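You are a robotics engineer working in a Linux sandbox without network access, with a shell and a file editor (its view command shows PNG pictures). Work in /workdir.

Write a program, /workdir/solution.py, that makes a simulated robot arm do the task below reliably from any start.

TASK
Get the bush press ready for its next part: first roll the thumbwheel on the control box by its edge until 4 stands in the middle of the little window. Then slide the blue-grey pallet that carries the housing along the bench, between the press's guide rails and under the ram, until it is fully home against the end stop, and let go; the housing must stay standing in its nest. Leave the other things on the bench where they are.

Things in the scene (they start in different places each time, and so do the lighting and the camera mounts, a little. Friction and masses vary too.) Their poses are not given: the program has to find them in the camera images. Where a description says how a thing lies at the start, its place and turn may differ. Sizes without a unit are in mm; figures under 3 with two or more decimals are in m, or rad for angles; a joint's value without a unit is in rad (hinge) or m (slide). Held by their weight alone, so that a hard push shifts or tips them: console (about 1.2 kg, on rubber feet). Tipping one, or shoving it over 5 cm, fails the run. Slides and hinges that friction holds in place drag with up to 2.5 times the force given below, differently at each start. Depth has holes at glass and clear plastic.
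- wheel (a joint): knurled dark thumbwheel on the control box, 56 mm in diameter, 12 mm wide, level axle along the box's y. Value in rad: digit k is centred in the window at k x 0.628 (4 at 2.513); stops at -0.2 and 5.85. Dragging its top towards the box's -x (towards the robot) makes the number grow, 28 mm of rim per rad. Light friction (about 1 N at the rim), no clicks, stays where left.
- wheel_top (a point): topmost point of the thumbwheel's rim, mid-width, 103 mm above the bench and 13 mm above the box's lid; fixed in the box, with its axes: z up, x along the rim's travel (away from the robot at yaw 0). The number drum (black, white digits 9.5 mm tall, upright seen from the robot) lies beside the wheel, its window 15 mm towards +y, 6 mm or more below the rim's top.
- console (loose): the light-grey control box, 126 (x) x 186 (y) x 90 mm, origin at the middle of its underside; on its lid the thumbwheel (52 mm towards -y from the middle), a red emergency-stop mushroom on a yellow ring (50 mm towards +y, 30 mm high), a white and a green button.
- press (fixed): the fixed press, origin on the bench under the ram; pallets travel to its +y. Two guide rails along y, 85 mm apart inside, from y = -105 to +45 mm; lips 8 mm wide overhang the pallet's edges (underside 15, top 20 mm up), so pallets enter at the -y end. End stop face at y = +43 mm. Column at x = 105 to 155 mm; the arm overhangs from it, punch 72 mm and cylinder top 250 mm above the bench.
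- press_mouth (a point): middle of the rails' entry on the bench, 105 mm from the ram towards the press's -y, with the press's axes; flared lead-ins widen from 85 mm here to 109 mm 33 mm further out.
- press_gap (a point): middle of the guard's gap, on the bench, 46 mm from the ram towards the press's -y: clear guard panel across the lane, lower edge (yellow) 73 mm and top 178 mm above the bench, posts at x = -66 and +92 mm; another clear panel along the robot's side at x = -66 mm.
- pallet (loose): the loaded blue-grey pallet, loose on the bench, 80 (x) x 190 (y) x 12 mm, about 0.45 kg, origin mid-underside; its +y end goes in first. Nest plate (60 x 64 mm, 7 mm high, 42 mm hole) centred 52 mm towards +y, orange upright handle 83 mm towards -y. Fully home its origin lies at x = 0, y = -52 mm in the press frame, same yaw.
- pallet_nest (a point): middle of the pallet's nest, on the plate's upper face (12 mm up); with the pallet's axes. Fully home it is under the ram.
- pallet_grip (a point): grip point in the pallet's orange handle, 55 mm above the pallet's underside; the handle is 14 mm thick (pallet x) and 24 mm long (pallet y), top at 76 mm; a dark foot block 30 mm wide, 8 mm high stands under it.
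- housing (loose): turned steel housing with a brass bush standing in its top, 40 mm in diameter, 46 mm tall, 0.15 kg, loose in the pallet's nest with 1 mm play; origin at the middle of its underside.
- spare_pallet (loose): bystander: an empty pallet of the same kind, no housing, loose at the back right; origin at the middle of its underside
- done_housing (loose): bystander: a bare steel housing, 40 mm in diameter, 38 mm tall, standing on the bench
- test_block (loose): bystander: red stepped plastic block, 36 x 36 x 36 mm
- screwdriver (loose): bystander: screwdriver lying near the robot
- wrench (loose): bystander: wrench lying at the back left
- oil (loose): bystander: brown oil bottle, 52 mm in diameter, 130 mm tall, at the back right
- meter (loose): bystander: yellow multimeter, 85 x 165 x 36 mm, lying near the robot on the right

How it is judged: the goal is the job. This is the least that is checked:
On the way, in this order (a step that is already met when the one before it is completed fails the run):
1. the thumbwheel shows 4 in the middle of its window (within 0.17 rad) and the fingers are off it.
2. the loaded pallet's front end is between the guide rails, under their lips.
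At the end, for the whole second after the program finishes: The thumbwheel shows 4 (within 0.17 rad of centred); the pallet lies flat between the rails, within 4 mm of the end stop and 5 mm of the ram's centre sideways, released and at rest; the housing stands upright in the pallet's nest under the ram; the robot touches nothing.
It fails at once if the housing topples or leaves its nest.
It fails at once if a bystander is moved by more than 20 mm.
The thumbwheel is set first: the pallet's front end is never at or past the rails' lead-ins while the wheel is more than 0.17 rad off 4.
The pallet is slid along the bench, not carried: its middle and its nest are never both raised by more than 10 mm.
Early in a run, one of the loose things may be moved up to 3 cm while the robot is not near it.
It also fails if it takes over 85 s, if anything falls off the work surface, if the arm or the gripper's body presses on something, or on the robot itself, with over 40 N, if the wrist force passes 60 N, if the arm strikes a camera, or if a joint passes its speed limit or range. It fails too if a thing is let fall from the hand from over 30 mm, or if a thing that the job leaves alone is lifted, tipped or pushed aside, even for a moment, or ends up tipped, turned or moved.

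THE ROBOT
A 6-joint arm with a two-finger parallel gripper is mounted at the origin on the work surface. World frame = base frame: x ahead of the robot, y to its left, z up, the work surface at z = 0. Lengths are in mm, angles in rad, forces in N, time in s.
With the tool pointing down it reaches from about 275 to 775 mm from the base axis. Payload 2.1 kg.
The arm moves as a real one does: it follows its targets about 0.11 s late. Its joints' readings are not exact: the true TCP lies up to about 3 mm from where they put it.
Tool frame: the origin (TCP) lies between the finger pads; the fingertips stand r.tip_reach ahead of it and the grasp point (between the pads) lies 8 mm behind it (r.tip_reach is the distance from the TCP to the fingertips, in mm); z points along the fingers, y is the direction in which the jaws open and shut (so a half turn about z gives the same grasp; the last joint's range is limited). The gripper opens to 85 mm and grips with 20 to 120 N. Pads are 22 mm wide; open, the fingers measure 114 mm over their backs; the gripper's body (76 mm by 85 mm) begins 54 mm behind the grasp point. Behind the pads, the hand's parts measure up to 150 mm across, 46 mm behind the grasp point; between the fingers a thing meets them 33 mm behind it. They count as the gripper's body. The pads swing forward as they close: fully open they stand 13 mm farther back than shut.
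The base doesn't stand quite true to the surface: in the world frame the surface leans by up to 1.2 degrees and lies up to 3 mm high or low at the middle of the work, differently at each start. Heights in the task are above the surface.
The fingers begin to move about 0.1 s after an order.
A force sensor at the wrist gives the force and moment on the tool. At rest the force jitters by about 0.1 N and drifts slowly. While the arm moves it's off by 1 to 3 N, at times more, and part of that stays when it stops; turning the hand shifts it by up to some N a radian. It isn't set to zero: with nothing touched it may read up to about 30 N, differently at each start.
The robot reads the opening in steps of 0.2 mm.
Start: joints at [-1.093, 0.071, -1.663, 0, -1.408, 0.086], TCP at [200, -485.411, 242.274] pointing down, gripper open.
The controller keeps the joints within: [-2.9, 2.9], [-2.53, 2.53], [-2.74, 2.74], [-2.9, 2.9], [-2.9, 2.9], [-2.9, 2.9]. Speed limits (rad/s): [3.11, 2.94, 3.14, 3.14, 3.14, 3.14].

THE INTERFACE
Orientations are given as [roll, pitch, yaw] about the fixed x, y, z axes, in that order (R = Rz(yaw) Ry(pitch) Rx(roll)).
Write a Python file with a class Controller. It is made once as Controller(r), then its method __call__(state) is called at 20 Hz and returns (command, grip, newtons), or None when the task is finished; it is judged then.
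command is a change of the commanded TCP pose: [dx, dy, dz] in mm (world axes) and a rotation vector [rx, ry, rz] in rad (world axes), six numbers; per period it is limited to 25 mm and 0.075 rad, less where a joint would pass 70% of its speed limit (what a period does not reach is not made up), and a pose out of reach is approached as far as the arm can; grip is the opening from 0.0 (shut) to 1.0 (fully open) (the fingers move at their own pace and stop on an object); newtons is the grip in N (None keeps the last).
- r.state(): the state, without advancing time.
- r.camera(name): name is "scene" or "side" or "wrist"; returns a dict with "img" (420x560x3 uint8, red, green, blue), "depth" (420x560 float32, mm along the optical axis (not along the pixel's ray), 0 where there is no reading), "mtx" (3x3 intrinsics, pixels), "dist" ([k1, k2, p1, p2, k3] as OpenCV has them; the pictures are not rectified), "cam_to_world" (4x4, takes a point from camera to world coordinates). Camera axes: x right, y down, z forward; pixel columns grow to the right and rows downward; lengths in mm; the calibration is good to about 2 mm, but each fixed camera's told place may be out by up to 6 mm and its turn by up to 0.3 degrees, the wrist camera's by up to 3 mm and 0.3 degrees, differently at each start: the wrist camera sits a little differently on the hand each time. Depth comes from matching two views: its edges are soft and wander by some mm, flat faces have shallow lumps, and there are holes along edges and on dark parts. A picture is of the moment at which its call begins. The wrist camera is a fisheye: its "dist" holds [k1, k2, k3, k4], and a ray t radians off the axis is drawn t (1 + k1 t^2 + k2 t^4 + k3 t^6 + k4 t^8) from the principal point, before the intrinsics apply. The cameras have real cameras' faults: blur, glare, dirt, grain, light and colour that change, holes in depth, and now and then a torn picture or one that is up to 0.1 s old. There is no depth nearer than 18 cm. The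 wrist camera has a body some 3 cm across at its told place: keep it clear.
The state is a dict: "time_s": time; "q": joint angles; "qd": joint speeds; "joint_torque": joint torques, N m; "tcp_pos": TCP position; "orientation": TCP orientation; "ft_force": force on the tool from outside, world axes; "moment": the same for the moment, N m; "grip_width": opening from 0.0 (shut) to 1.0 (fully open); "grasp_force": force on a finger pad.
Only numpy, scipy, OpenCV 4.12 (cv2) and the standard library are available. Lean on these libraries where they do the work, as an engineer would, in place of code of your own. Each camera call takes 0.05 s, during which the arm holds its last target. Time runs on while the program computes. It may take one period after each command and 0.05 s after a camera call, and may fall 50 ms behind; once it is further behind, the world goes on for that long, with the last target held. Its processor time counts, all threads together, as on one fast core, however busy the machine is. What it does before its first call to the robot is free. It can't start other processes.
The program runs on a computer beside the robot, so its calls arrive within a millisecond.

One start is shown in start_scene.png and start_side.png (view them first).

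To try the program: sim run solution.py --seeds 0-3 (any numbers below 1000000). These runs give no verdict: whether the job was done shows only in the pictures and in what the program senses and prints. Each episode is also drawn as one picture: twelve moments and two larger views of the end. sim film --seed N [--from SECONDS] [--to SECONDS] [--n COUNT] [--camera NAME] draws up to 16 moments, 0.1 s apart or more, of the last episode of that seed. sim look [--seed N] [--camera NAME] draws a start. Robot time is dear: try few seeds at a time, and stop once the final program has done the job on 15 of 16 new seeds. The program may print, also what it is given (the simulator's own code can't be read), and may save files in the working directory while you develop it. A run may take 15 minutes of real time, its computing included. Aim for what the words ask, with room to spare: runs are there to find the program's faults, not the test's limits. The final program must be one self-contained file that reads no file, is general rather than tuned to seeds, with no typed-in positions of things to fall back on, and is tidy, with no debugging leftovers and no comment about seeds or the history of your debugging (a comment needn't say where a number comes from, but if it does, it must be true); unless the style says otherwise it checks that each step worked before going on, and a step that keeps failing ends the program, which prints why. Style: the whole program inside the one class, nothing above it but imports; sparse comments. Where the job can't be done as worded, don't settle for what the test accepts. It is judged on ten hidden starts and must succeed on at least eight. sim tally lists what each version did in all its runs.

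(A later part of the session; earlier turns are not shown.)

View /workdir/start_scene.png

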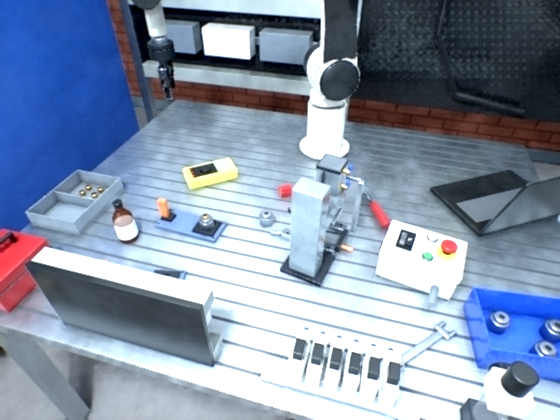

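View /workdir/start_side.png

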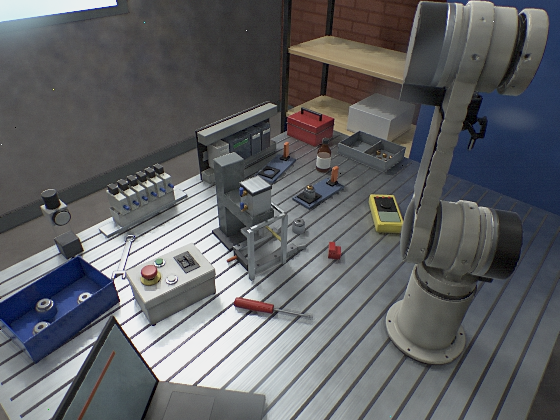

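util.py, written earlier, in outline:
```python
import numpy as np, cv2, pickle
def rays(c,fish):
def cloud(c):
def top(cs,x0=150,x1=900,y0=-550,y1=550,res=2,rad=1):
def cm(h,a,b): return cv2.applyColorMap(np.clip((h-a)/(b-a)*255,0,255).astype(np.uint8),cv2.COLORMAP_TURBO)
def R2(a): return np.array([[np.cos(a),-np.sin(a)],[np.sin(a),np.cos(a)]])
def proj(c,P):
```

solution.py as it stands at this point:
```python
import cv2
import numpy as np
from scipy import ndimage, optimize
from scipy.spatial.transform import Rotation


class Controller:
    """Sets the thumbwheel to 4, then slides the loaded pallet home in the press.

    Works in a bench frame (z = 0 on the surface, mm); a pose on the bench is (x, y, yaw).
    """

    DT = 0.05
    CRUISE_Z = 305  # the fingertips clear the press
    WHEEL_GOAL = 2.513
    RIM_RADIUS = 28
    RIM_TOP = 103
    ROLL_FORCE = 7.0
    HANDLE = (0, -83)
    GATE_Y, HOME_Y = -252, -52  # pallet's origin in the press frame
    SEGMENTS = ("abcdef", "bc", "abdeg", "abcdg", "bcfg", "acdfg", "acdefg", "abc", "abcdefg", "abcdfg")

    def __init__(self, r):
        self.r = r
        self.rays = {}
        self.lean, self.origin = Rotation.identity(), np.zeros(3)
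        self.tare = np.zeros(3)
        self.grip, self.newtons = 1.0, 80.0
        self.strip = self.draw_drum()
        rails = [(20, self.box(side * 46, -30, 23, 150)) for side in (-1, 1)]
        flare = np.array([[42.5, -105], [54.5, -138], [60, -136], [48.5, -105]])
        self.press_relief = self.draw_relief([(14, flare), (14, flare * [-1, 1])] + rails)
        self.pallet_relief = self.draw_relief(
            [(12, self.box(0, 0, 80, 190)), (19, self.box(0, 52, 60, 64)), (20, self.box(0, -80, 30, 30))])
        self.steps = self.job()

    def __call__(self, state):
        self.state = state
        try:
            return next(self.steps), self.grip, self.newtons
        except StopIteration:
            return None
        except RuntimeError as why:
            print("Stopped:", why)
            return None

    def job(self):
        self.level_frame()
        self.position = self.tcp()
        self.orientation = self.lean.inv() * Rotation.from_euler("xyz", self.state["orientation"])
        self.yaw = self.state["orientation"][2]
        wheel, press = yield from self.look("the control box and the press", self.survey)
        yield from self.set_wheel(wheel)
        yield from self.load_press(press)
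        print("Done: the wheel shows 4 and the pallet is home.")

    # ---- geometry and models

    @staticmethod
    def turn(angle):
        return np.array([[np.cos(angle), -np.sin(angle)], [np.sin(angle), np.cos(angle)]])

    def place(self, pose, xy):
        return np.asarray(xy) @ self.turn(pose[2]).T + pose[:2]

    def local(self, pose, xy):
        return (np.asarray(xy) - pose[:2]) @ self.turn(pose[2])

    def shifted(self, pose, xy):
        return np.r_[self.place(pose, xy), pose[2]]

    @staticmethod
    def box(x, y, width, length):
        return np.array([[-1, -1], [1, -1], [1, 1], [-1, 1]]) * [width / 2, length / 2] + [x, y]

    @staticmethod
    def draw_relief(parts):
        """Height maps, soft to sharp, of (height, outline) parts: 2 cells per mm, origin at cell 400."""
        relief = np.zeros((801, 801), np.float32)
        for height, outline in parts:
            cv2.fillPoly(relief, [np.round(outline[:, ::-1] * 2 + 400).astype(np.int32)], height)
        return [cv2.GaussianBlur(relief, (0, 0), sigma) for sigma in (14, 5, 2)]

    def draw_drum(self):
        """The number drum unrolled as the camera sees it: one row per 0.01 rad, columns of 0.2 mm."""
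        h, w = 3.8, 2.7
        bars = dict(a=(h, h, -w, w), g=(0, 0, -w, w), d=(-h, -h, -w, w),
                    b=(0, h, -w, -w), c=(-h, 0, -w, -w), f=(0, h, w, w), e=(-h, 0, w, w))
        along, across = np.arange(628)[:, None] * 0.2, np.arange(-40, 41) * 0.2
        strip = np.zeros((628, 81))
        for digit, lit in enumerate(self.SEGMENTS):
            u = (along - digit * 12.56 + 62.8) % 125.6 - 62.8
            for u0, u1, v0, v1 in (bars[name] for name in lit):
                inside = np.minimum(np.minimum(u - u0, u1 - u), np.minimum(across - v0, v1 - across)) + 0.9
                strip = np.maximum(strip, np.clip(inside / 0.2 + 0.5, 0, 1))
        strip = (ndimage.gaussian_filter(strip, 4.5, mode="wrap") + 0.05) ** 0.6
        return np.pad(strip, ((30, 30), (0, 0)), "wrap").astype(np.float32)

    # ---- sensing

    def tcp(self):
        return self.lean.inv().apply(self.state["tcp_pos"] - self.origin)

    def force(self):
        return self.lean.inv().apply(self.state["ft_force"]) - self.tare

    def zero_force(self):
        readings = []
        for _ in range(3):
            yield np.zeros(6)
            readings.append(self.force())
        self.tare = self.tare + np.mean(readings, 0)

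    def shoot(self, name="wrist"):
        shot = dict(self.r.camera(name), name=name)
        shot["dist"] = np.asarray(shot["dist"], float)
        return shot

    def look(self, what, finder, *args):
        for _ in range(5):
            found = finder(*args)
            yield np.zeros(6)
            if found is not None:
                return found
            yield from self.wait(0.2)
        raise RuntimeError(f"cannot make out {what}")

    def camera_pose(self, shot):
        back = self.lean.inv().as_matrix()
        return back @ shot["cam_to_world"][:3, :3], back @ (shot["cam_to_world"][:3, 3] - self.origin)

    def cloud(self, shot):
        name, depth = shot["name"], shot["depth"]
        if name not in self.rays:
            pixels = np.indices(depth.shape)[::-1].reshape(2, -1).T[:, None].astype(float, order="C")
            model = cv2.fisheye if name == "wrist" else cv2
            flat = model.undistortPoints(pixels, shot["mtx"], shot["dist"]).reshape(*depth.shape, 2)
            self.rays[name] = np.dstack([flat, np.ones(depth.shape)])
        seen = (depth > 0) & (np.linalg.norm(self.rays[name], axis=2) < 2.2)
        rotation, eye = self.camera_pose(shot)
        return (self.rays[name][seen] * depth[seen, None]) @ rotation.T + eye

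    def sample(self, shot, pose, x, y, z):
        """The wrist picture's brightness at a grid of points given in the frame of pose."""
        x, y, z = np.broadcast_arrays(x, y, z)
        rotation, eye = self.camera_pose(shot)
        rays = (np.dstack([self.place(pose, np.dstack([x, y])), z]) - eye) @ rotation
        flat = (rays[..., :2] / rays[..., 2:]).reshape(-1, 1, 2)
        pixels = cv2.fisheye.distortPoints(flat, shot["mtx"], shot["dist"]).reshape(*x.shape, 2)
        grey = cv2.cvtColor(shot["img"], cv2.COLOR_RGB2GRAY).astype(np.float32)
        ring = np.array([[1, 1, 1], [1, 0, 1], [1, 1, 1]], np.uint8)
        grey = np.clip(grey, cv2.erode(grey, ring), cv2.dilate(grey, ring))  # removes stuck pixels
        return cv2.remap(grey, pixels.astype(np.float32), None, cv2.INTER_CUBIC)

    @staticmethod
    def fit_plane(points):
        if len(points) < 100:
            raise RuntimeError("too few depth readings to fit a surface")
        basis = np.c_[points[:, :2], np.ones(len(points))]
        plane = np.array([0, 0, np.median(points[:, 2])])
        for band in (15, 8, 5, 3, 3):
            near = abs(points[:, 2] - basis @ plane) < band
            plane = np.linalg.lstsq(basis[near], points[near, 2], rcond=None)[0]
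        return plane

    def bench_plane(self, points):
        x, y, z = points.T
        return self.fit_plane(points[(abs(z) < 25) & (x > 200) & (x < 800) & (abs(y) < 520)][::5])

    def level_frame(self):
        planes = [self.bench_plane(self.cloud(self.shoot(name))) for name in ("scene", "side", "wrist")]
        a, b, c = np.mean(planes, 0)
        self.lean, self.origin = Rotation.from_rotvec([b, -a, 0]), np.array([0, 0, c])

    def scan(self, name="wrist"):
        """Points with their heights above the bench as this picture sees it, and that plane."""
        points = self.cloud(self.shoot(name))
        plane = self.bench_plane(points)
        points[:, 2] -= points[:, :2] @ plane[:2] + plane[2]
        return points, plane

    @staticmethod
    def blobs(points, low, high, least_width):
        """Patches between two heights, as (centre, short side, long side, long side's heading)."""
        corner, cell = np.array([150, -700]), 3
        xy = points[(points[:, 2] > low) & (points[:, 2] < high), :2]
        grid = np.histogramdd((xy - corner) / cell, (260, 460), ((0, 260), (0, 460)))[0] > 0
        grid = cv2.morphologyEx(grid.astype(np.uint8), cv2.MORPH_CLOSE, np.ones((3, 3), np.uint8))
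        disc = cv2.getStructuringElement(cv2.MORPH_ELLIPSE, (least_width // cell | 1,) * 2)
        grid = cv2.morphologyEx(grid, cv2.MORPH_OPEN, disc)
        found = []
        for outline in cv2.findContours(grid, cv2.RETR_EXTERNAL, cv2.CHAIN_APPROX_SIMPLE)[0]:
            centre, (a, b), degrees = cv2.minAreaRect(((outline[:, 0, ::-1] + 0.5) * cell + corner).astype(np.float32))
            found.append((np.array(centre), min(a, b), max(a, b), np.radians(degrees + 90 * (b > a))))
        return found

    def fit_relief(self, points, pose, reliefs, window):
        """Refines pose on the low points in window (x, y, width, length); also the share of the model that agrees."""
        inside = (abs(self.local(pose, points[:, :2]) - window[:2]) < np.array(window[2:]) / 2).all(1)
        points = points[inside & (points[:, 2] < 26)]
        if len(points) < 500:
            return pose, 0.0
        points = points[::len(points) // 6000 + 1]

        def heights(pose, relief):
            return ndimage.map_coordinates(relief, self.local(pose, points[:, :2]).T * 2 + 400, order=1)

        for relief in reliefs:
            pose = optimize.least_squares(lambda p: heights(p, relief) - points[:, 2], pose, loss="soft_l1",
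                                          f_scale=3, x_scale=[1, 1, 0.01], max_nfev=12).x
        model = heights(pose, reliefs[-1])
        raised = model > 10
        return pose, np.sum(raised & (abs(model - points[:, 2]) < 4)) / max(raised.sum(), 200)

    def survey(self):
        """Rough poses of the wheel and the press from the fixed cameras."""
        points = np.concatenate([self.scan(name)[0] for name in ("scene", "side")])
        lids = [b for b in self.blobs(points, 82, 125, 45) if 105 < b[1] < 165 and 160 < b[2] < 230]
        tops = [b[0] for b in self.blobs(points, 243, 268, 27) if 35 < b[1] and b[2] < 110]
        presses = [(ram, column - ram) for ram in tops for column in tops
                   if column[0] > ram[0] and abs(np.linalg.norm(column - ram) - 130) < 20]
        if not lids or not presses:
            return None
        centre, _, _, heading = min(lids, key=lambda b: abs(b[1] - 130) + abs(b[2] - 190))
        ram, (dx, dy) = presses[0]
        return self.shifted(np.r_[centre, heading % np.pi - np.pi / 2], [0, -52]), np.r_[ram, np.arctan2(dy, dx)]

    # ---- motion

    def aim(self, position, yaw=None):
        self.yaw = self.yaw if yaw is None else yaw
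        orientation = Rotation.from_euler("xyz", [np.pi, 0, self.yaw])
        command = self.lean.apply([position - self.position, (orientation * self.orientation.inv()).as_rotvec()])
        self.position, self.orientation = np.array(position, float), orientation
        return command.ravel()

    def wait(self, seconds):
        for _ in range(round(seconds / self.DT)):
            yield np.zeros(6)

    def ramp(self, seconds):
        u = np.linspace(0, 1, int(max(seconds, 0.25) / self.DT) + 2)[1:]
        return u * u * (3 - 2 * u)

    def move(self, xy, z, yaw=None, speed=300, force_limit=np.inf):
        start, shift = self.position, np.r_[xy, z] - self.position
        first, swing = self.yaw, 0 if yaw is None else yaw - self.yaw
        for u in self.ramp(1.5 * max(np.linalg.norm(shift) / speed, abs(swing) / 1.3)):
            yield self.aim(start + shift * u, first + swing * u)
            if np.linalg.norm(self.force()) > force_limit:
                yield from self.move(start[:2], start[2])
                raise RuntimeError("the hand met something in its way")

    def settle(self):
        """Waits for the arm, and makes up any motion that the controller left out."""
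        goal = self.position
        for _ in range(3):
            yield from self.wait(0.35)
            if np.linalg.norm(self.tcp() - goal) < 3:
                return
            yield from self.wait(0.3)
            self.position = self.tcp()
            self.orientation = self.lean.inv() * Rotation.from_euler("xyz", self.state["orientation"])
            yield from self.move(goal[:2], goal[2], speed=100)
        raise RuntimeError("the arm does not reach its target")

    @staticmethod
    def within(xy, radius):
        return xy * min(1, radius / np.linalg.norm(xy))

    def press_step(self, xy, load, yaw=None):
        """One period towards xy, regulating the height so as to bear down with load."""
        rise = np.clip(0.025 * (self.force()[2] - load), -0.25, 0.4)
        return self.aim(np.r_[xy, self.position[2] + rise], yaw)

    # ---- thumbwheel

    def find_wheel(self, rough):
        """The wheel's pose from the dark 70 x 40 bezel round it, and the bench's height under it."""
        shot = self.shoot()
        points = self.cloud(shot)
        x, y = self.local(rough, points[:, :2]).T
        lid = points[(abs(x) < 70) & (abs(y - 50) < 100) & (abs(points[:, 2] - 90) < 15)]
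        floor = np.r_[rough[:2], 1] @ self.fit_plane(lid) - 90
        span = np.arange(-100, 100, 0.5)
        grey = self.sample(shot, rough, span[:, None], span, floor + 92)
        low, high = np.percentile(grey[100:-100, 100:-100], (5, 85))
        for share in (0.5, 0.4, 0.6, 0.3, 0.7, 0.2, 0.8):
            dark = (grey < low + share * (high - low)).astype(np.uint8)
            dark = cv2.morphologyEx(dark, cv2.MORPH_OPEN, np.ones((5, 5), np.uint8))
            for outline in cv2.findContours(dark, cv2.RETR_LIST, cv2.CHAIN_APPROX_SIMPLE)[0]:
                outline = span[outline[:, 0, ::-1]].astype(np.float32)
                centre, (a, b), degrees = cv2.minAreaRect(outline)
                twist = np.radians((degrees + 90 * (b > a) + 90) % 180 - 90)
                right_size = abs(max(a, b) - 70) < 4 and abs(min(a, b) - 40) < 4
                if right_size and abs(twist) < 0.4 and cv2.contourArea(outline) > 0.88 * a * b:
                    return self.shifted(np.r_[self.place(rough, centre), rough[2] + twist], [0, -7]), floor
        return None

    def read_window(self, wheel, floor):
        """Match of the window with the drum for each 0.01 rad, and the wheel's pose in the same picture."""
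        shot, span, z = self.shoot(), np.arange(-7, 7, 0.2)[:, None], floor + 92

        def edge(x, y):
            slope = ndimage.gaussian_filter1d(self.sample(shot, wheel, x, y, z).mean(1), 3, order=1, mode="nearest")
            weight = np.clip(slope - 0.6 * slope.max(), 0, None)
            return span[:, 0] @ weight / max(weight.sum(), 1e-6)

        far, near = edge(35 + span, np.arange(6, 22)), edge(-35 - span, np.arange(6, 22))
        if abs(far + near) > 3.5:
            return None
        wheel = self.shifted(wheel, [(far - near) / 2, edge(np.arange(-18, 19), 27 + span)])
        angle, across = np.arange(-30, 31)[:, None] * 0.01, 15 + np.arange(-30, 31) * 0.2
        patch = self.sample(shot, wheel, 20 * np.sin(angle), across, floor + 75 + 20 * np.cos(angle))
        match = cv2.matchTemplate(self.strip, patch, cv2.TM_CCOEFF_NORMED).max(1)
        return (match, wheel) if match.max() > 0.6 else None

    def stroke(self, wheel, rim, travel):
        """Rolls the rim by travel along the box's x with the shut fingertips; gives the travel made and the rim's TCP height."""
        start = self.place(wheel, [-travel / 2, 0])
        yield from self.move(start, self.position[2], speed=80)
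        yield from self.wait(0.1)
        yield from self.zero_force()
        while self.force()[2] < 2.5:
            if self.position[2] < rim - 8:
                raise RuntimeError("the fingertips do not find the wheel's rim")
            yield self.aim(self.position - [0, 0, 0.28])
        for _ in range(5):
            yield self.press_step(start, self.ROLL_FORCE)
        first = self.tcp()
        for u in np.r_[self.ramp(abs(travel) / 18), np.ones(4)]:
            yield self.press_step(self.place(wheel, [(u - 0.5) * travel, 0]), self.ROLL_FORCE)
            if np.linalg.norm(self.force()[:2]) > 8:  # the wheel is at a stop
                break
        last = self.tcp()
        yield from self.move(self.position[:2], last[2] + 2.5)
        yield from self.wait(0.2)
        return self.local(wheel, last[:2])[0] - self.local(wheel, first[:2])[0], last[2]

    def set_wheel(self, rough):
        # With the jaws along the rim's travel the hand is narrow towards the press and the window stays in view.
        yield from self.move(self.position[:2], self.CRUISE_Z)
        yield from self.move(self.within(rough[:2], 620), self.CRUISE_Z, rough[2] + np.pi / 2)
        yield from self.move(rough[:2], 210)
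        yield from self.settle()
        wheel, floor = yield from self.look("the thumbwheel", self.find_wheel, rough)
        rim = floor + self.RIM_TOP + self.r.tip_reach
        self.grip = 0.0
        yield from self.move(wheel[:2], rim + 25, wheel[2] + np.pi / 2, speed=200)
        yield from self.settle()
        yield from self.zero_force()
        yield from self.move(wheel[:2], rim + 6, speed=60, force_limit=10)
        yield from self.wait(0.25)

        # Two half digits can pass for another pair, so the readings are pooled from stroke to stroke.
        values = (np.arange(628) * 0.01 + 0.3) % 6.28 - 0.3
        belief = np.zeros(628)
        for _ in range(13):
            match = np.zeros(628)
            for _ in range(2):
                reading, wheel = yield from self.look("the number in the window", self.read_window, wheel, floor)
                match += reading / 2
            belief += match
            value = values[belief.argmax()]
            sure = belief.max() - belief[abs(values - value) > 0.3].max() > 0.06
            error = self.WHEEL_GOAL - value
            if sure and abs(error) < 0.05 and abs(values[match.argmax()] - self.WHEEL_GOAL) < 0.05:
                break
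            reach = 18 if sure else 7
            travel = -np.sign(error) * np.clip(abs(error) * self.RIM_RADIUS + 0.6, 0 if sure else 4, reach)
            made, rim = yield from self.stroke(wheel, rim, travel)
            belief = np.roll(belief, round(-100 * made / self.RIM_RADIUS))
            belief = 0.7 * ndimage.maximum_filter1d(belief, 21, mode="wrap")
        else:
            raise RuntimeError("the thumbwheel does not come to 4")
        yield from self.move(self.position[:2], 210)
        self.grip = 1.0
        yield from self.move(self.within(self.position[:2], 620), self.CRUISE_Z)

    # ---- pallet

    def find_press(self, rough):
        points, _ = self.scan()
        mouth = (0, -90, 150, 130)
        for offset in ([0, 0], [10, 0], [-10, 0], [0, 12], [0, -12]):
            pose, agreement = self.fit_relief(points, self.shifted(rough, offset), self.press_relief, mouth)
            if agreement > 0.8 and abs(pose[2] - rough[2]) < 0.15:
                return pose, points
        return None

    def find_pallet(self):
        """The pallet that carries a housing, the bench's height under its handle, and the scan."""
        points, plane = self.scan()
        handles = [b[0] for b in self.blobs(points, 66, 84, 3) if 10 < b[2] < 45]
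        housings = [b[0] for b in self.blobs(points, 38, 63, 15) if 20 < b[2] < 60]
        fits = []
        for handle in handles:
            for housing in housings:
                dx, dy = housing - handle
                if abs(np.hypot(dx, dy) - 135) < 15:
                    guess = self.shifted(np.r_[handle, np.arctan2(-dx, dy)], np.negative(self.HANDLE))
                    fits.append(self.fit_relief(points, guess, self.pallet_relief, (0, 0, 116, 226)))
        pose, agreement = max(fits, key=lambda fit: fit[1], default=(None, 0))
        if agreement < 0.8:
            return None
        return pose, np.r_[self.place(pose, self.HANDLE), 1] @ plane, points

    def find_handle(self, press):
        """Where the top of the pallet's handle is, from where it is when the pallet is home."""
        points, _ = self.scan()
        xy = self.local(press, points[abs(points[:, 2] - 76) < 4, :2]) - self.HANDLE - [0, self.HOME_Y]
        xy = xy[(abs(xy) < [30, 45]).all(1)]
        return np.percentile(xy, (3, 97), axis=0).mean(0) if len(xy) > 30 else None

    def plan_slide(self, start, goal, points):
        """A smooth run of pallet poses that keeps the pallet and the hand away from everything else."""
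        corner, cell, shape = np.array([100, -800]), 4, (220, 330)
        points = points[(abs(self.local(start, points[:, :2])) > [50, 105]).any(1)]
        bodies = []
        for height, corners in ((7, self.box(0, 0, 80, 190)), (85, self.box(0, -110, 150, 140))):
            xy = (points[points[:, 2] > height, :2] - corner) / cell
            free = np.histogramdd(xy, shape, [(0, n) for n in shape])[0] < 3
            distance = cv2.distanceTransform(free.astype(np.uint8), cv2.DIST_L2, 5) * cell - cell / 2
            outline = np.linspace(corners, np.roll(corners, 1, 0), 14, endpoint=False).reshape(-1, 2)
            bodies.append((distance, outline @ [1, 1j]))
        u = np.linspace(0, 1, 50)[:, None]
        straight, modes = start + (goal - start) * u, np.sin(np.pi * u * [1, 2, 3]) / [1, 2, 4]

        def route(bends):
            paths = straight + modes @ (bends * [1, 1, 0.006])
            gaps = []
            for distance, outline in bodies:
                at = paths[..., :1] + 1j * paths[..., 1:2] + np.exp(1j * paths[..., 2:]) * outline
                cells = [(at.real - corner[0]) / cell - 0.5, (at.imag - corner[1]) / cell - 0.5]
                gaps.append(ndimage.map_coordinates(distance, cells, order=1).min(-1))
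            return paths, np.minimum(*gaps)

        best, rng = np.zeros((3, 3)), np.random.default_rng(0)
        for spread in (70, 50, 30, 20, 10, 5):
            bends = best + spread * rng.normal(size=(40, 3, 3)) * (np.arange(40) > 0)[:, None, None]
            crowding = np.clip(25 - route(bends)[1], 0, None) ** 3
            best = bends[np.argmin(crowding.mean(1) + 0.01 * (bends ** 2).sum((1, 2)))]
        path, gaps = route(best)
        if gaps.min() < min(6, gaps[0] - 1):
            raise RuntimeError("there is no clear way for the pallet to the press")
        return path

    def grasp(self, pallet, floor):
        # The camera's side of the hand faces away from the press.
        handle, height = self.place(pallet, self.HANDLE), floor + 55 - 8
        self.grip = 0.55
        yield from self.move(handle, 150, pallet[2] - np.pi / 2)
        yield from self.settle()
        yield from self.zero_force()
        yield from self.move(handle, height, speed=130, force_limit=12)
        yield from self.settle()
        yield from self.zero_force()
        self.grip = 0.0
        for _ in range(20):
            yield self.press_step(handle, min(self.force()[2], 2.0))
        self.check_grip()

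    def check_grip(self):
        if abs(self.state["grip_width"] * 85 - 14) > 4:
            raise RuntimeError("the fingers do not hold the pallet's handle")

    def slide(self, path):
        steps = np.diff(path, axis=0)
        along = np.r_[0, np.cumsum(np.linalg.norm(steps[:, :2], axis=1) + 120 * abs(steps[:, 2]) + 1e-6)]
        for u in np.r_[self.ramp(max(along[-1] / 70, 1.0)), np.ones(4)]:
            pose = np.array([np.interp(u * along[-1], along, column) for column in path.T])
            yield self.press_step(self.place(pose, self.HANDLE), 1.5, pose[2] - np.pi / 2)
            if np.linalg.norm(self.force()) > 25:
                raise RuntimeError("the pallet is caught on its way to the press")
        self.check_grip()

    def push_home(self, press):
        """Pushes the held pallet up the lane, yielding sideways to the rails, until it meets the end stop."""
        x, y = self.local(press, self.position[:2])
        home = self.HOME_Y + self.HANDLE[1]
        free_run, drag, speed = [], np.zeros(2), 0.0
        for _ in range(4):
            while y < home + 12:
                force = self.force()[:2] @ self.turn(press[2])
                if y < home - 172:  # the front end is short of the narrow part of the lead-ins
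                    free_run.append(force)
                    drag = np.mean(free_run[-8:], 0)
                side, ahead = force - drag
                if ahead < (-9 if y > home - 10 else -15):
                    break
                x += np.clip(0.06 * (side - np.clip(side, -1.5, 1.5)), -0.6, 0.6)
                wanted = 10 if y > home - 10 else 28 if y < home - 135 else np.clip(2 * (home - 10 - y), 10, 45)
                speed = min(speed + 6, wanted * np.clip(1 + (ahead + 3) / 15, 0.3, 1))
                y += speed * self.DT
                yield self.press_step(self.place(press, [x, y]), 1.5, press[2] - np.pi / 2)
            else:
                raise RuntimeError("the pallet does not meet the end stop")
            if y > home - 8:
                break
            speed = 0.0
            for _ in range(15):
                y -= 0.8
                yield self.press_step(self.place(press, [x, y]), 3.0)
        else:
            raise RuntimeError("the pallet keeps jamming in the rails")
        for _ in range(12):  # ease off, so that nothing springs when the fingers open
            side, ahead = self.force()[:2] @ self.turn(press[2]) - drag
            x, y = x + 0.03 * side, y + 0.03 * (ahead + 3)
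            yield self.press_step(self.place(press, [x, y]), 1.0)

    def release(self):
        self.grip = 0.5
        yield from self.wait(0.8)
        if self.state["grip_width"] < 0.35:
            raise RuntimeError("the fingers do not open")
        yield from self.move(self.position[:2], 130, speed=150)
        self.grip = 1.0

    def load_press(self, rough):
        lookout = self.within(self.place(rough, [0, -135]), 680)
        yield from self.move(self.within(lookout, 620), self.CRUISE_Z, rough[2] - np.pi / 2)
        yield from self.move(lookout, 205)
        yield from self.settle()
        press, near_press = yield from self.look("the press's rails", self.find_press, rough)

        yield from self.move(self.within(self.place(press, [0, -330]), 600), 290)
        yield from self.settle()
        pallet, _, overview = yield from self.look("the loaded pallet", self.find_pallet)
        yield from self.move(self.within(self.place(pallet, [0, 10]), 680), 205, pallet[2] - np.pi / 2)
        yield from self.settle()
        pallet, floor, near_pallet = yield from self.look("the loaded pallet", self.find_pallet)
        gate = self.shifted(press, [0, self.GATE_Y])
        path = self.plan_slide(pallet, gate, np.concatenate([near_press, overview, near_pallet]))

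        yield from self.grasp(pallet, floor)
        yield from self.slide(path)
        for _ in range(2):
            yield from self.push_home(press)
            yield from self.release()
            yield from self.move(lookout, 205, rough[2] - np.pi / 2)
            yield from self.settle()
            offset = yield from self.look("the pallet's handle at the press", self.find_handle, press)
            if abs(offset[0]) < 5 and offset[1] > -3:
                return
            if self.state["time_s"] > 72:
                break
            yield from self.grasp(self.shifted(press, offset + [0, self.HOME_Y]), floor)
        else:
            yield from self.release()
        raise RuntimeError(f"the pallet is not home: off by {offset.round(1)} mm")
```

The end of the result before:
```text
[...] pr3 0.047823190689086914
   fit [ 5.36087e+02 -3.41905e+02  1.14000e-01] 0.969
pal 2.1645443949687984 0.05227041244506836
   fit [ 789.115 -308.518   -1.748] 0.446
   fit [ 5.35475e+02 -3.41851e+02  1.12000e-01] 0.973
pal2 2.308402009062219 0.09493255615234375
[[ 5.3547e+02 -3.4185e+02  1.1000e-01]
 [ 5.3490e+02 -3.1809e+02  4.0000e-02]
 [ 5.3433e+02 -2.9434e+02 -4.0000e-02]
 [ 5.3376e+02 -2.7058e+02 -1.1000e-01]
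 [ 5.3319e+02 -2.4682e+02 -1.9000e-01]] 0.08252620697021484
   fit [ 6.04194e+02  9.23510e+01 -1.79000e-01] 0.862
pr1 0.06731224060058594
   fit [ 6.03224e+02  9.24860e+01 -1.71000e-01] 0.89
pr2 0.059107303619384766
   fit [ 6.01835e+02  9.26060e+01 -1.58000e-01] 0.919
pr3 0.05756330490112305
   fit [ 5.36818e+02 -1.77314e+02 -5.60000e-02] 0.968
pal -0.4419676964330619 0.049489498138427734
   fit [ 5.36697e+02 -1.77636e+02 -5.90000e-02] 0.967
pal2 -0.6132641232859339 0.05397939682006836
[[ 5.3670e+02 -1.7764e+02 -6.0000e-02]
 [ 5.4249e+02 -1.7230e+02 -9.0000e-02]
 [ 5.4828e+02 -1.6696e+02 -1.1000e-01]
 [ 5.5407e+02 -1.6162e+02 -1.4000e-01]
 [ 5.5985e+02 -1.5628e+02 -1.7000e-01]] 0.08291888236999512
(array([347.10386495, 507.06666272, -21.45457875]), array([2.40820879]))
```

```bash
cd /workdir; cat > off2.py <<'E'
from solution import *
import pickle,time
from util import cm
class R:
    tip_reach=11
    def camera(s,n): return s.d[n]
r=R();RR=[]
for k,s in ((0,0),(1,4)):
    d=pickle.load(open(f'data/start_{s}.pkl','rb'));r.d={n:d[n][0] for n in('scene','side','wrist')}
    c=Controller(r);c.level_frame();w,p=c.survey()
    D=pickle.load(open(f'data/ex_{k}.pkl','rb'));row=[]
    for n in ('pr1','pr2','pr3'):
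        r.d['wrist']=D[n][0];o,P=c.find_press(p);Q=c.local(o,P[:,:2])
        m=(abs(P[:,2]-178)<5)&(abs(Q[:,1]+46)<15)&(abs(Q[:,0]-13)<65)
        print(n,o.round(3),'bar yaw',o[2]+np.polyfit(Q[m,0],Q[m,1],1)[0] if m.sum()>50 else None)
        m=(abs(P[:,2]-76)<6)&(abs(Q[:,1]+46)<15)&(abs(Q[:,0]-13)<65)
        print('   yellow',o[2]+np.polyfit(Q[m,0],Q[m,1],1)[0] if m.sum()>50 else None)
        im=np.zeros((540,510,3),np.uint8);m=(abs(Q[:,0])<84)&(abs(Q[:,1]+70)<89)&(P[:,2]<26)
        col=cm(P[m,2],-5,25).reshape(-1,3)
        for q,cc in zip(Q[m],col):cv2.circle(im,(int(q[0]*3+255),int(270-(q[1]+70)*3)),2,cc.tolist(),-1)
        for ct in cv2.findContours((c.press_relief[-1]>8).astype(np.uint8),0,1)[0]:
            q=(ct[:,0,::-1]-400)/2;cv2.polylines(im,[np.c_[q[:,0]*3+255,270-(q[:,1]+70)*3].astype(np.int32)],True,(255,255,255))
        row.append(im)
    RR.append(np.hstack(row))
cv2.imwrite('pics/t.png',np.vstack(RR))
E
python3 off2.py
```

View /workdir/pics/t.png

```text
pr1 [ 5.82317e+02  2.73600e+00 -2.01000e-01] bar yaw None
   yellow None
pr2 [ 5.81695e+02  2.43400e+00 -1.94000e-01] bar yaw None
   yellow -0.1842509139453162
pr3 [ 5.81445e+02  2.91700e+00 -1.87000e-01] bar yaw -0.16869818389000069
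   yellow -0.18859145005160594
pr1 [ 6.04194e+02  9.23510e+01 -1.79000e-01] bar yaw None
   yellow None
pr2 [ 6.03224e+02  9.24860e+01 -1.71000e-01] bar yaw None
   yellow -0.1644883911668022
pr3 [ 6.01835e+02  9.26060e+01 -1.58000e-01] bar yaw -0.14202593785295237
   yellow -0.16788139958860426
```

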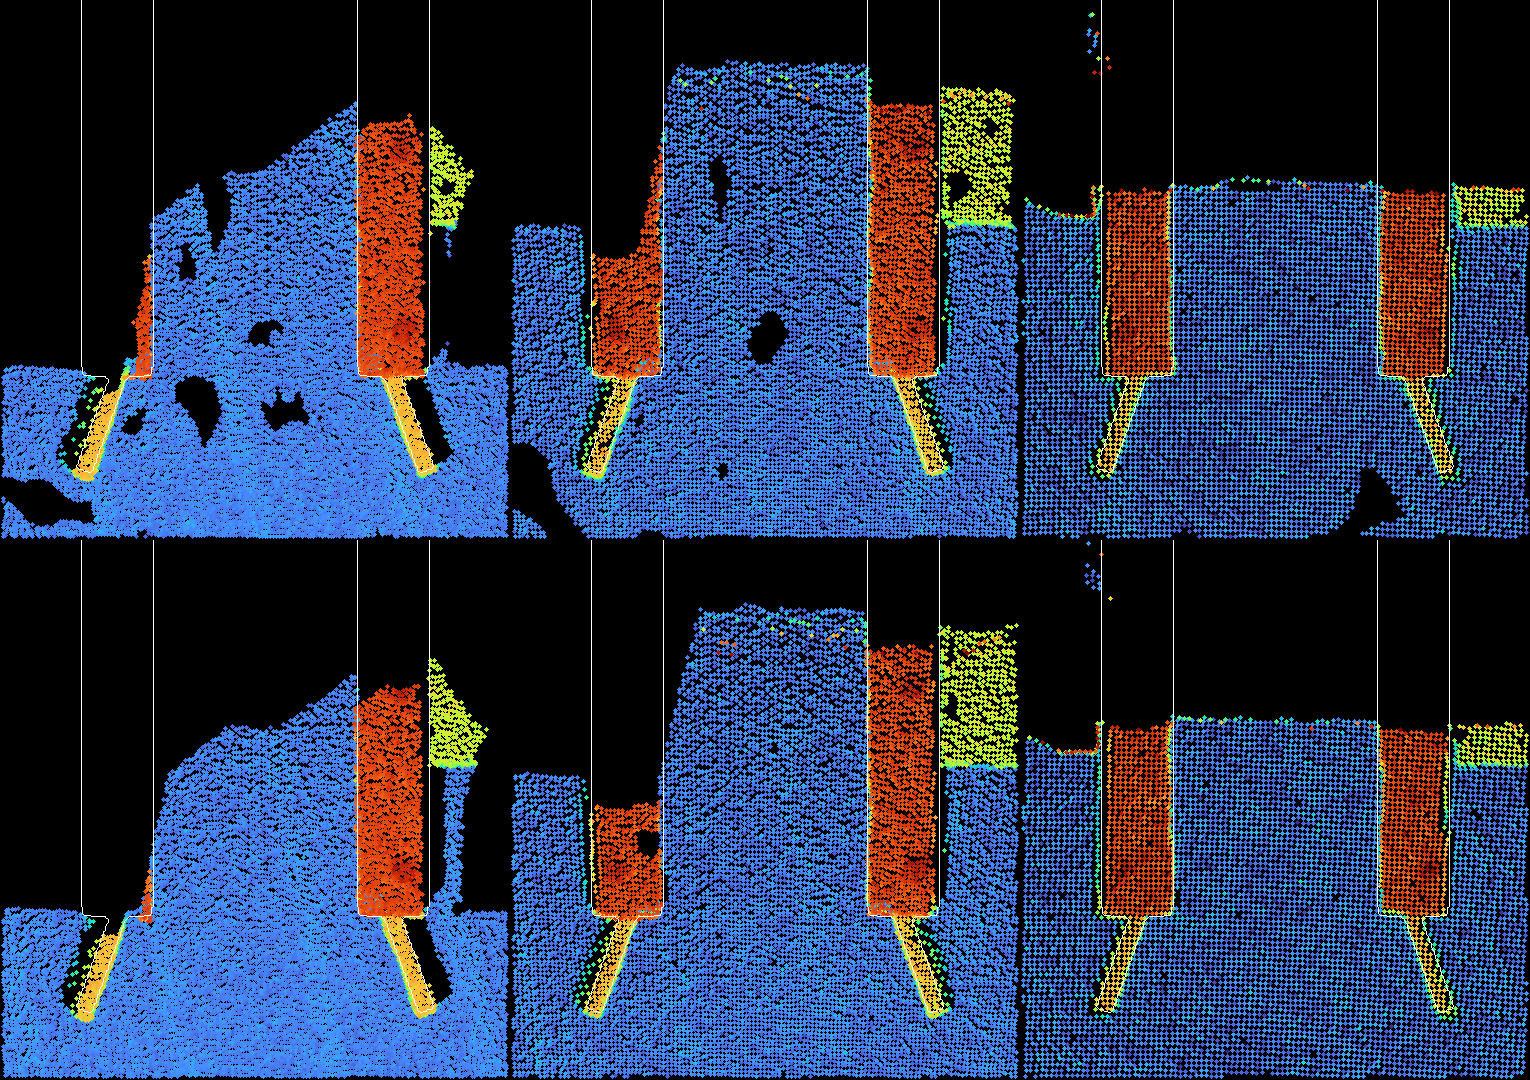

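```bash
cd /workdir; python3 - <<'E'
import re
s=open('solution.py').read()
s=s.replace("self.box(side * 46, -30, 23, 150)","self.box(side * 45.6, -30, 22, 150)")
s=s.replace("self.draw_relief([(14, flare), (14, flare * [-1, 1])] + rails)","self.draw_relief([(12, self.box(110, 0, 110, 110)), (14, flare), (14, flare * [-1, 1])] + rails)")
s=s.replace("mouth = (0, -90, 150, 130)","mouth = (0, -72, 150, 150)")
s=s.replace('''    @staticmethod
    def within(xy, radius):
        return xy * min(1, radius / np.linalg.norm(xy))

''','')
s=s.replace("self.within(rough[:2], 620)","rough[:2]").replace("self.within(self.position[:2], 620)","self.position[:2]").replace("self.within(self.place(rough, [0, -135]), 680)","self.place(rough, [0, -130])").replace("self.within(lookout, 620)","lookout").replace("self.within(self.place(press, [0, -330]), 600)","self.place(press, [0, -330])").replace("self.within(self.place(pallet, [0, 10]), 680)","self.place(pallet, [0, 10])")
open('solution.py','w').write(s)
E
python3 off2.py
cat > devtail.py <<'E'


import os, pickle
Base=Controller
class Controller(Base):
    def __init__(s,r):
        s.log=[];s.shots=[];s.phase='';s.win=[]
        super().__init__(r)
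    def __call__(s,st):
        o=super().__call__(st)
        s.log.append((s.phase,st['time_s'],*s.position,s.yaw,*s.tcp(),*s.force(),st['grip_width']))
        if o is None:
            i=0
            while os.path.exists(f'data/run_{i}.pkl'): i+=1
            s.r.camera('wrist')
            pickle.dump(dict(log=s.log,shots=s.shots[:40],lean=s.lean,origin=s.origin,press=getattr(s,'P',None),win=s.win,end=[s.shoot(n) for n in ('wrist','side')]),open(f'data/run_{i}.pkl','wb'));print('saved',i)
        return o
    def shoot(s,name='wrist'):
        o=super().shoot(name);s.last=o;return o
    def scan(s,name='wrist'):
        o=super().scan(name);s.shots.append(('scan',s.last));return o
    def find_wheel(s,rough):
        o=super().find_wheel(rough);s.shots.append(('wheel',s.last));print('wheel',None if o is None else (s.local(rough,o[0][:2]).round(1),round(o[1],1)));return o
    def read_window(s,w,f):
        o=super().read_window(w,f)
        g=s.sample(s.last,w if o is None else o[1],np.arange(12,-12,-.25)[:,None],np.arange(25,5,-.25),f+95)
        if o is None: print('read None');s.shots.append(('bad',s.last));s.win.append((g,-1,0))
        else:
            m=o[0];i=m.argmax();far=abs((np.arange(628)-i+314)%628-314)>30
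            s.win.append((g,i/100,m[i]));print(f'[{i/100} {m[i]:.2f}/{m[far].max():.2f}]',end=' ')
        return o
    def stroke(s,w,rim,t):
        s.phase='stroke';o=yield from super().stroke(w,rim,t);s.phase='';print('stroke',round(t,1),round(o[0],1),'dz',round(o[1]-rim,1),'t',round(s.state['time_s'],1));return o
    def fit_relief(s,*a):
        o=super().fit_relief(*a);print('fit',o[0].round(3).tolist(),round(o[1],2),end='; ');return o
    def plan_slide(s,a,b,p):
        o=super().plan_slide(a,b,p);print('\nstart in gate frame',s.local(b,a[:2]).round(),round(a[2]-b[2],2),'bend',abs(o-np.linspace(a,b,50)).max(0).round(2));return o
    def grasp(s,*a):
        s.phase='grasp';yield from super().grasp(*a);print('grasped',round(s.state['grip_width']*85,1),s.force().round(1),round(s.state['time_s'],1));s.phase=''
    def slide(s,*a):
        s.phase='slide';yield from super().slide(*a);s.phase=''
    def push_home(s,p):
        s.P=p;s.phase='push';yield from super().push_home(p);s.phase='rel';print('home tcp',s.local(p,s.tcp()[:2]).round(1),round(s.state['time_s'],1))
    def find_handle(s,p):
        o=super().find_handle(p);print('handle',o);return o
E
cat > mk.sh <<'E'
cat solution.py devtail.py > dev.py
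E
cat > show.py <<'E'
import pickle,sys,numpy as np,cv2
from util import R2
rows=[]
for k in sys.argv[1:]:
    D=pickle.load(open(f'data/run_{k}.pkl','rb'))
    im=np.zeros((300,1500,3),np.uint8)
    W=D['win'][1::2][-9:]
    for j,(g,v,m) in enumerate(W):
        g=np.clip((g-g.min())/(g.max()-g.min())*255,0,255).astype(np.uint8);cv2.putText(g,f'{v}',(0,10),0,.4,255)
        im[j//3*100:j//3*100+96,j%3*82:j%3*82+80]=g[...,None]
    im[:,250:650]=(255*(cv2.resize(D['end'][0]['img'],(400,300))/255)**.7)[...,::-1]
    L=[l for l in D['log'] if l[0] in('grasp','slide','push','rel')]
    if L and D['press'] is not None:
        A=np.array([l[1:] for l in L]);p=D['press'];F=np.c_[A[:,8:10]@R2(p[2]),A[:,10]];t=(A[:,0]-A[0,0])*42+660
        for y in (-10,0,10):cv2.line(im,(650,150-y*8),(1500,150-y*8),(70,70,70))
        ph=[l[0] for l in L];g=ph.index('slide')
        for i in range(1,len(ph)):
            if ph[i]!=ph[i-1]:cv2.line(im,(int(t[i]),0),(int(t[i]),300),(70,70,70))
        x=((A[:,5:7]-p[:2])@R2(p[2]))[:,0]
        for v,c in ((F[:,0],(0,0,255)),(F[:,1],(0,255,0)),(F[:,2],(255,120,0)),(A[:,7]-A[g,7],(255,255,255)),(x,(0,255,255))):
            cv2.polylines(im,[np.c_[t,150-np.clip(v,-19,19)*8].astype(np.int32)],False,c)
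    cv2.putText(im,k,(660,20),0,.6,(255,255,255));rows.append(im)
cv2.imwrite('pics/t.png',np.vstack(rows))
E
sh mk.sh; sim run dev.py --seeds 6; python3 show.py 0
```

View /workdir/pics/t.png

```text
pr1 [ 5.82279e+02  2.58900e+00 -2.01000e-01] bar yaw None
   yellow None
pr2 [ 5.8182e+02  2.3240e+00 -1.9500e-01] bar yaw None
   yellow -0.18425166010892255
pr3 [ 5.81632e+02  2.90100e+00 -1.88000e-01] bar yaw -0.16911457712888314
   yellow -0.18805881539455402
pr1 [ 6.03972e+02  9.23910e+01 -1.78000e-01] bar yaw None
   yellow None
pr2 [ 6.03025e+02  9.22790e+01 -1.70000e-01] bar yaw None
   yellow -0.1644877195618637
pr3 [ 6.02138e+02  9.26500e+01 -1.60000e-01] bar yaw -0.1440077517753071
   yellow -0.16788154218435797
seed 6: ran (45.71 s, 0.06 s of it while the program computed)
  peaks (forces smoothed over 0.04 s; joint_speed as a share of its limit): {'wrist_N': 12.46, 'joint_speed': 0.33}
  printed:
    wheel (array([25.7,  6. ]), np.float64(0.1))
    [1.2 0.95/0.89] [1.2 0.95/0.90] stroke -7.0 -6.0 dz -1.9 t 11.1
    [1.4 0.92/0.85] [1.4 0.91/0.83] stroke -18.0 -17.3 dz -0.1 t 14.6
    [1.99 0.86/0.82] [1.99 0.87/0.83] stroke -15.2 -14.5 dz 0.1 t 17.9
    [2.51 0.91/0.68] [2.51 0.93/0.72] fit [586.851, 60.009, -0.048] 0.89; fit [590.705, -389.474, -0.552] 0.97; fit [591.123, -388.846, -0.551] 0.97; 
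    start in gate frame [  26. -196.] -0.5 bend [20.16 13.9   0.07]
    grasped 13.0 [ 0.5 -0.3  2.4] 30.0
    home tcp [-1.000e-01 -1.344e+02] 41.8
    handle [-0.19916129 -1.08575641]
    Done: the wheel shows 4 and the pallet is home.
    saved 0
seed 6 drawn, picture: /workdir/pics/film_18_6.png
1 run
```

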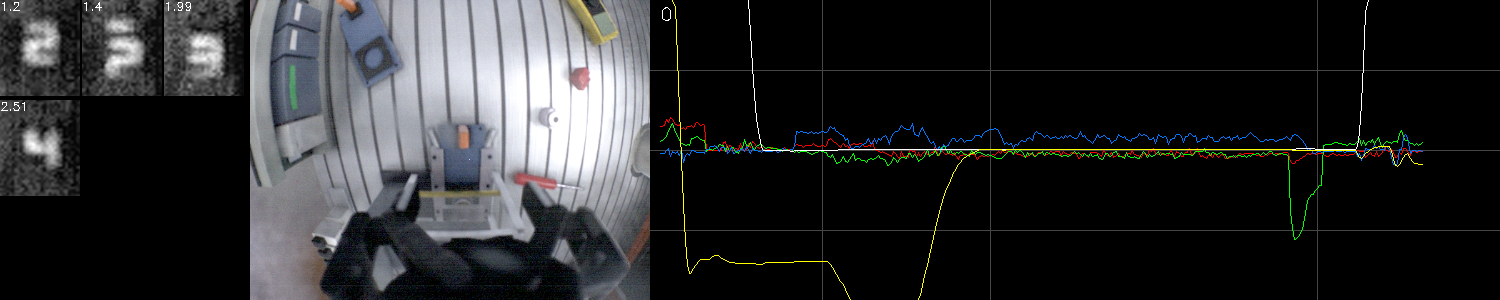

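View /workdir/pics/film_18_6.png

```bash
cd /workdir; for s in 1 3 7 8; do sim run dev.py --seeds $s; done; python3 show.py 1 2 3 4
```

View /workdir/pics/t.png

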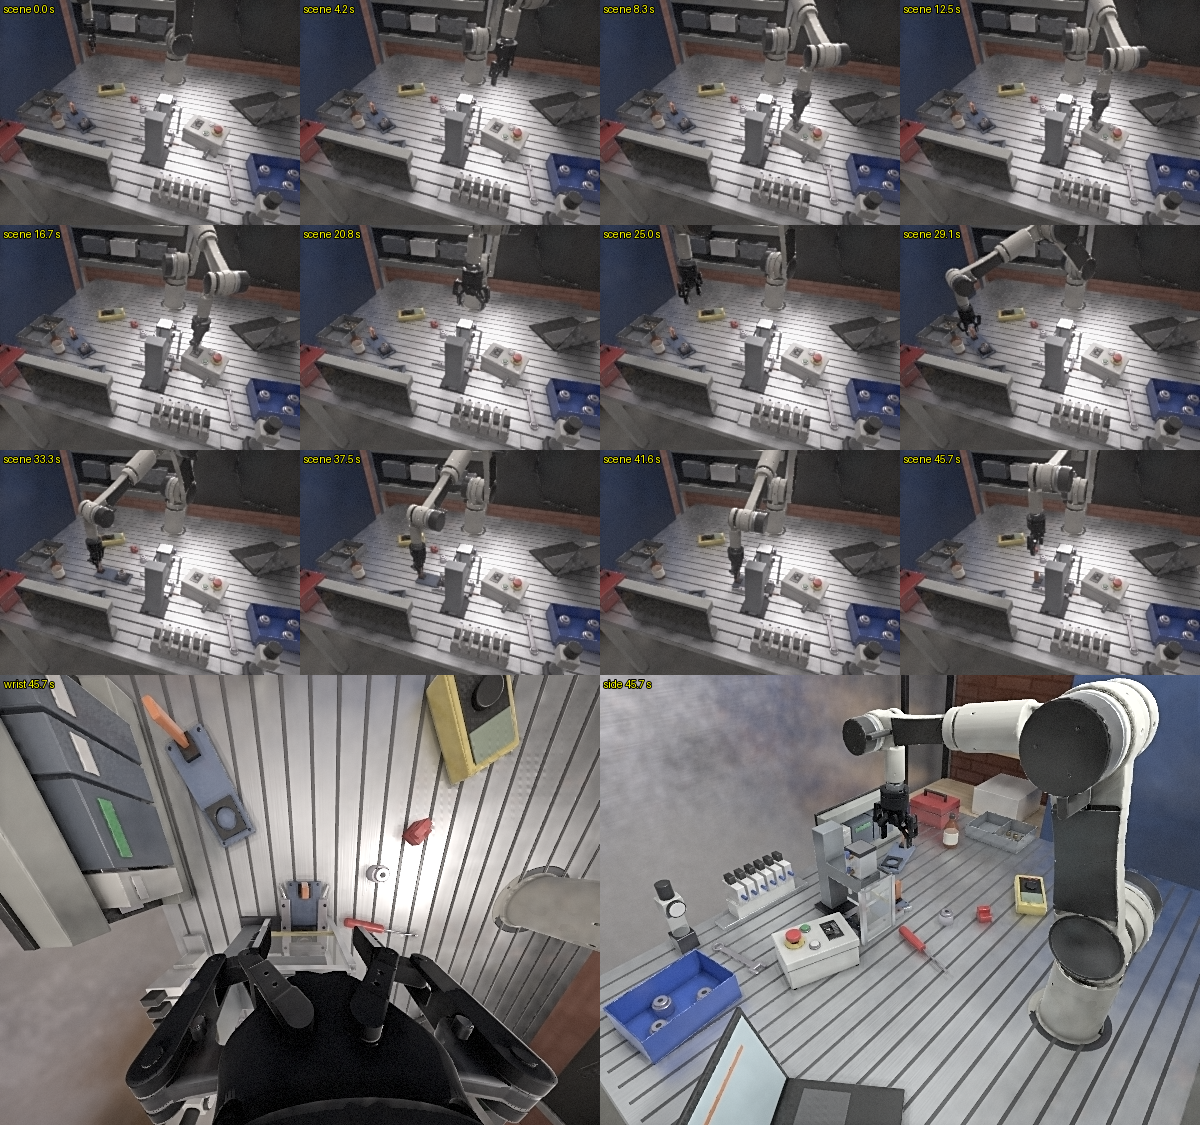

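```text
seed 1: ran (28.05 s)
  peaks (forces smoothed over 0.04 s; joint_speed as a share of its limit): {'wrist_N': 11.79, 'joint_speed': 0.31}
  printed:
    wheel (array([ 20.5, -12.2]), np.float64(2.6))
    [0.98 0.96/0.78] [0.98 0.96/0.78] stroke -18.0 -18.0 dz -1.0 t 11.8
    [4.74 0.91/0.90] [4.74 0.91/0.89] stroke -18.0 -17.7 dz 0.0 t 15.2
    [2.22 0.88/0.75] [2.22 0.90/0.77] stroke -8.8 -8.3 dz 0.5 t 18.0
    [2.52 0.96/0.72] [2.52 0.96/0.72] fit [592.822, 75.546, 0.18] 0.89; fit [539.662, -335.758, -0.431] 0.97; fit [541.306, -337.208, -0.432] 0.97; Stopped: there is no clear way for the pallet to the press
    saved 1
seed 1 drawn, picture: /workdir/pics/film_19_1.png
1 run
seed 3: ran (43.6 s)
  peaks (forces smoothed over 0.04 s; joint_speed as a share of its limit): {'wrist_N': 12.0, 'joint_speed': 0.34}
  printed:
    wheel (array([22.2, -0. ]), np.float64(1.6))
    [1.28 0.96/0.90] [1.28 0.96/0.90] stroke -18.0 -17.8 dz -1.7 t 11.2
    [1.9 0.96/0.94] [1.9 0.96/0.94] stroke -17.8 -17.7 dz 0.0 t 14.7
    [2.53 0.96/0.72] [2.53 0.96/0.71] fit [636.295, 131.628, 0.031] 0.9; fit [502.906, -358.357, -0.324] 0.97; fit [503.725, -358.351, -0.326] 0.97; 
    start in gate frame [-148. -234.] -0.36 bend [0. 0. 0.]
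    grasped 13.0 [-0.1 -0.7  1.2] 27.0
    home tcp [ 1.000e-01 -1.346e+02] 39.6
    handle [ 0.83645455 -1.37486788]
    Done: the wheel shows 4 and the pallet is home.
    saved 2
seed 3 drawn, picture: /workdir/pics/film_20_3.png
1 run
seed 7: ran (28.55 s)
  peaks (forces smoothed over 0.04 s; joint_speed as a share of its limit): {'wrist_N': 12.26, 'joint_speed': 0.35}
  printed:
    wheel (array([-18.4,  -4.6]), np.float64(0.6))
    [1.37 0.86/0.81] [1.37 0.86/0.81] stroke -7.0 -6.3 dz -0.8 t 11.6
    [4.75 0.94/0.91] [4.75 0.93/0.89] stroke -18.0 -17.9 dz -0.3 t 15.1
    [2.24 0.83/0.81] [2.25 0.87/0.84] stroke -8.0 -7.6 dz 0.3 t 17.9
    [2.49 0.96/0.75] [2.49 0.96/0.75] fit [574.809, 239.666, -0.106] 0.89; fit [838.162, -312.683, -1.592] 0.49; fit [839.396, -335.16, -1.855] 0.42; fit [839.302, -339.243, -1.897] 0.41; fit [840.52, -333.236, -1.847] 0.4; fit [842.92, -325.989, -1.73] 0.43; Stopped: cannot make out the loaded pallet
    saved 3
seed 7 drawn, picture: /workdir/pics/film_21_7.png
1 run
seed 8: ran (36.7 s, 0.1 s of it while the program computed)
  peaks (forces smoothed over 0.04 s; joint_speed as a share of its limit): {'wrist_N': 12.43, 'joint_speed': 0.33}
  printed:
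    wheel (array([13.5,  7.8]), np.float64(1.6))
    [0.17 0.88/0.88] [0.17 0.88/0.88] stroke -7.0 -6.2 dz -0.8 t 11.0
    [4.17 0.96/0.96] [0.4 0.96/0.96] stroke -7.0 -6.2 dz 0.0 t 13.7
    [0.61 0.96/0.74] [0.61 0.96/0.73] stroke -18.0 -17.4 dz -0.3 t 17.1
    [1.24 0.96/0.88] [1.24 0.96/0.88] stroke -18.0 -17.3 dz 0.0 t 20.5
    [1.85 0.97/0.95] [1.85 0.96/0.95] stroke -18.0 -17.4 dz -0.0 t 23.9
    [2.46 0.95/0.74] [2.46 0.94/0.74] stroke -2.1 -1.5 dz 0.3 t 26.5
    [2.51 0.96/0.73] [2.52 0.95/0.72] fit [490.861, 158.775, 0.113] 0.89; fit [761.48, -291.643, -0.4] 0.82; fit [568.882, -355.855, -0.219] 0.97; fit [569.466, -355.545, -0.219] 0.98; Stopped: there is no clear way for the pallet to the press
    saved 4
seed 8 drawn, picture: /workdir/pics/film_22_8.png
1 run
```

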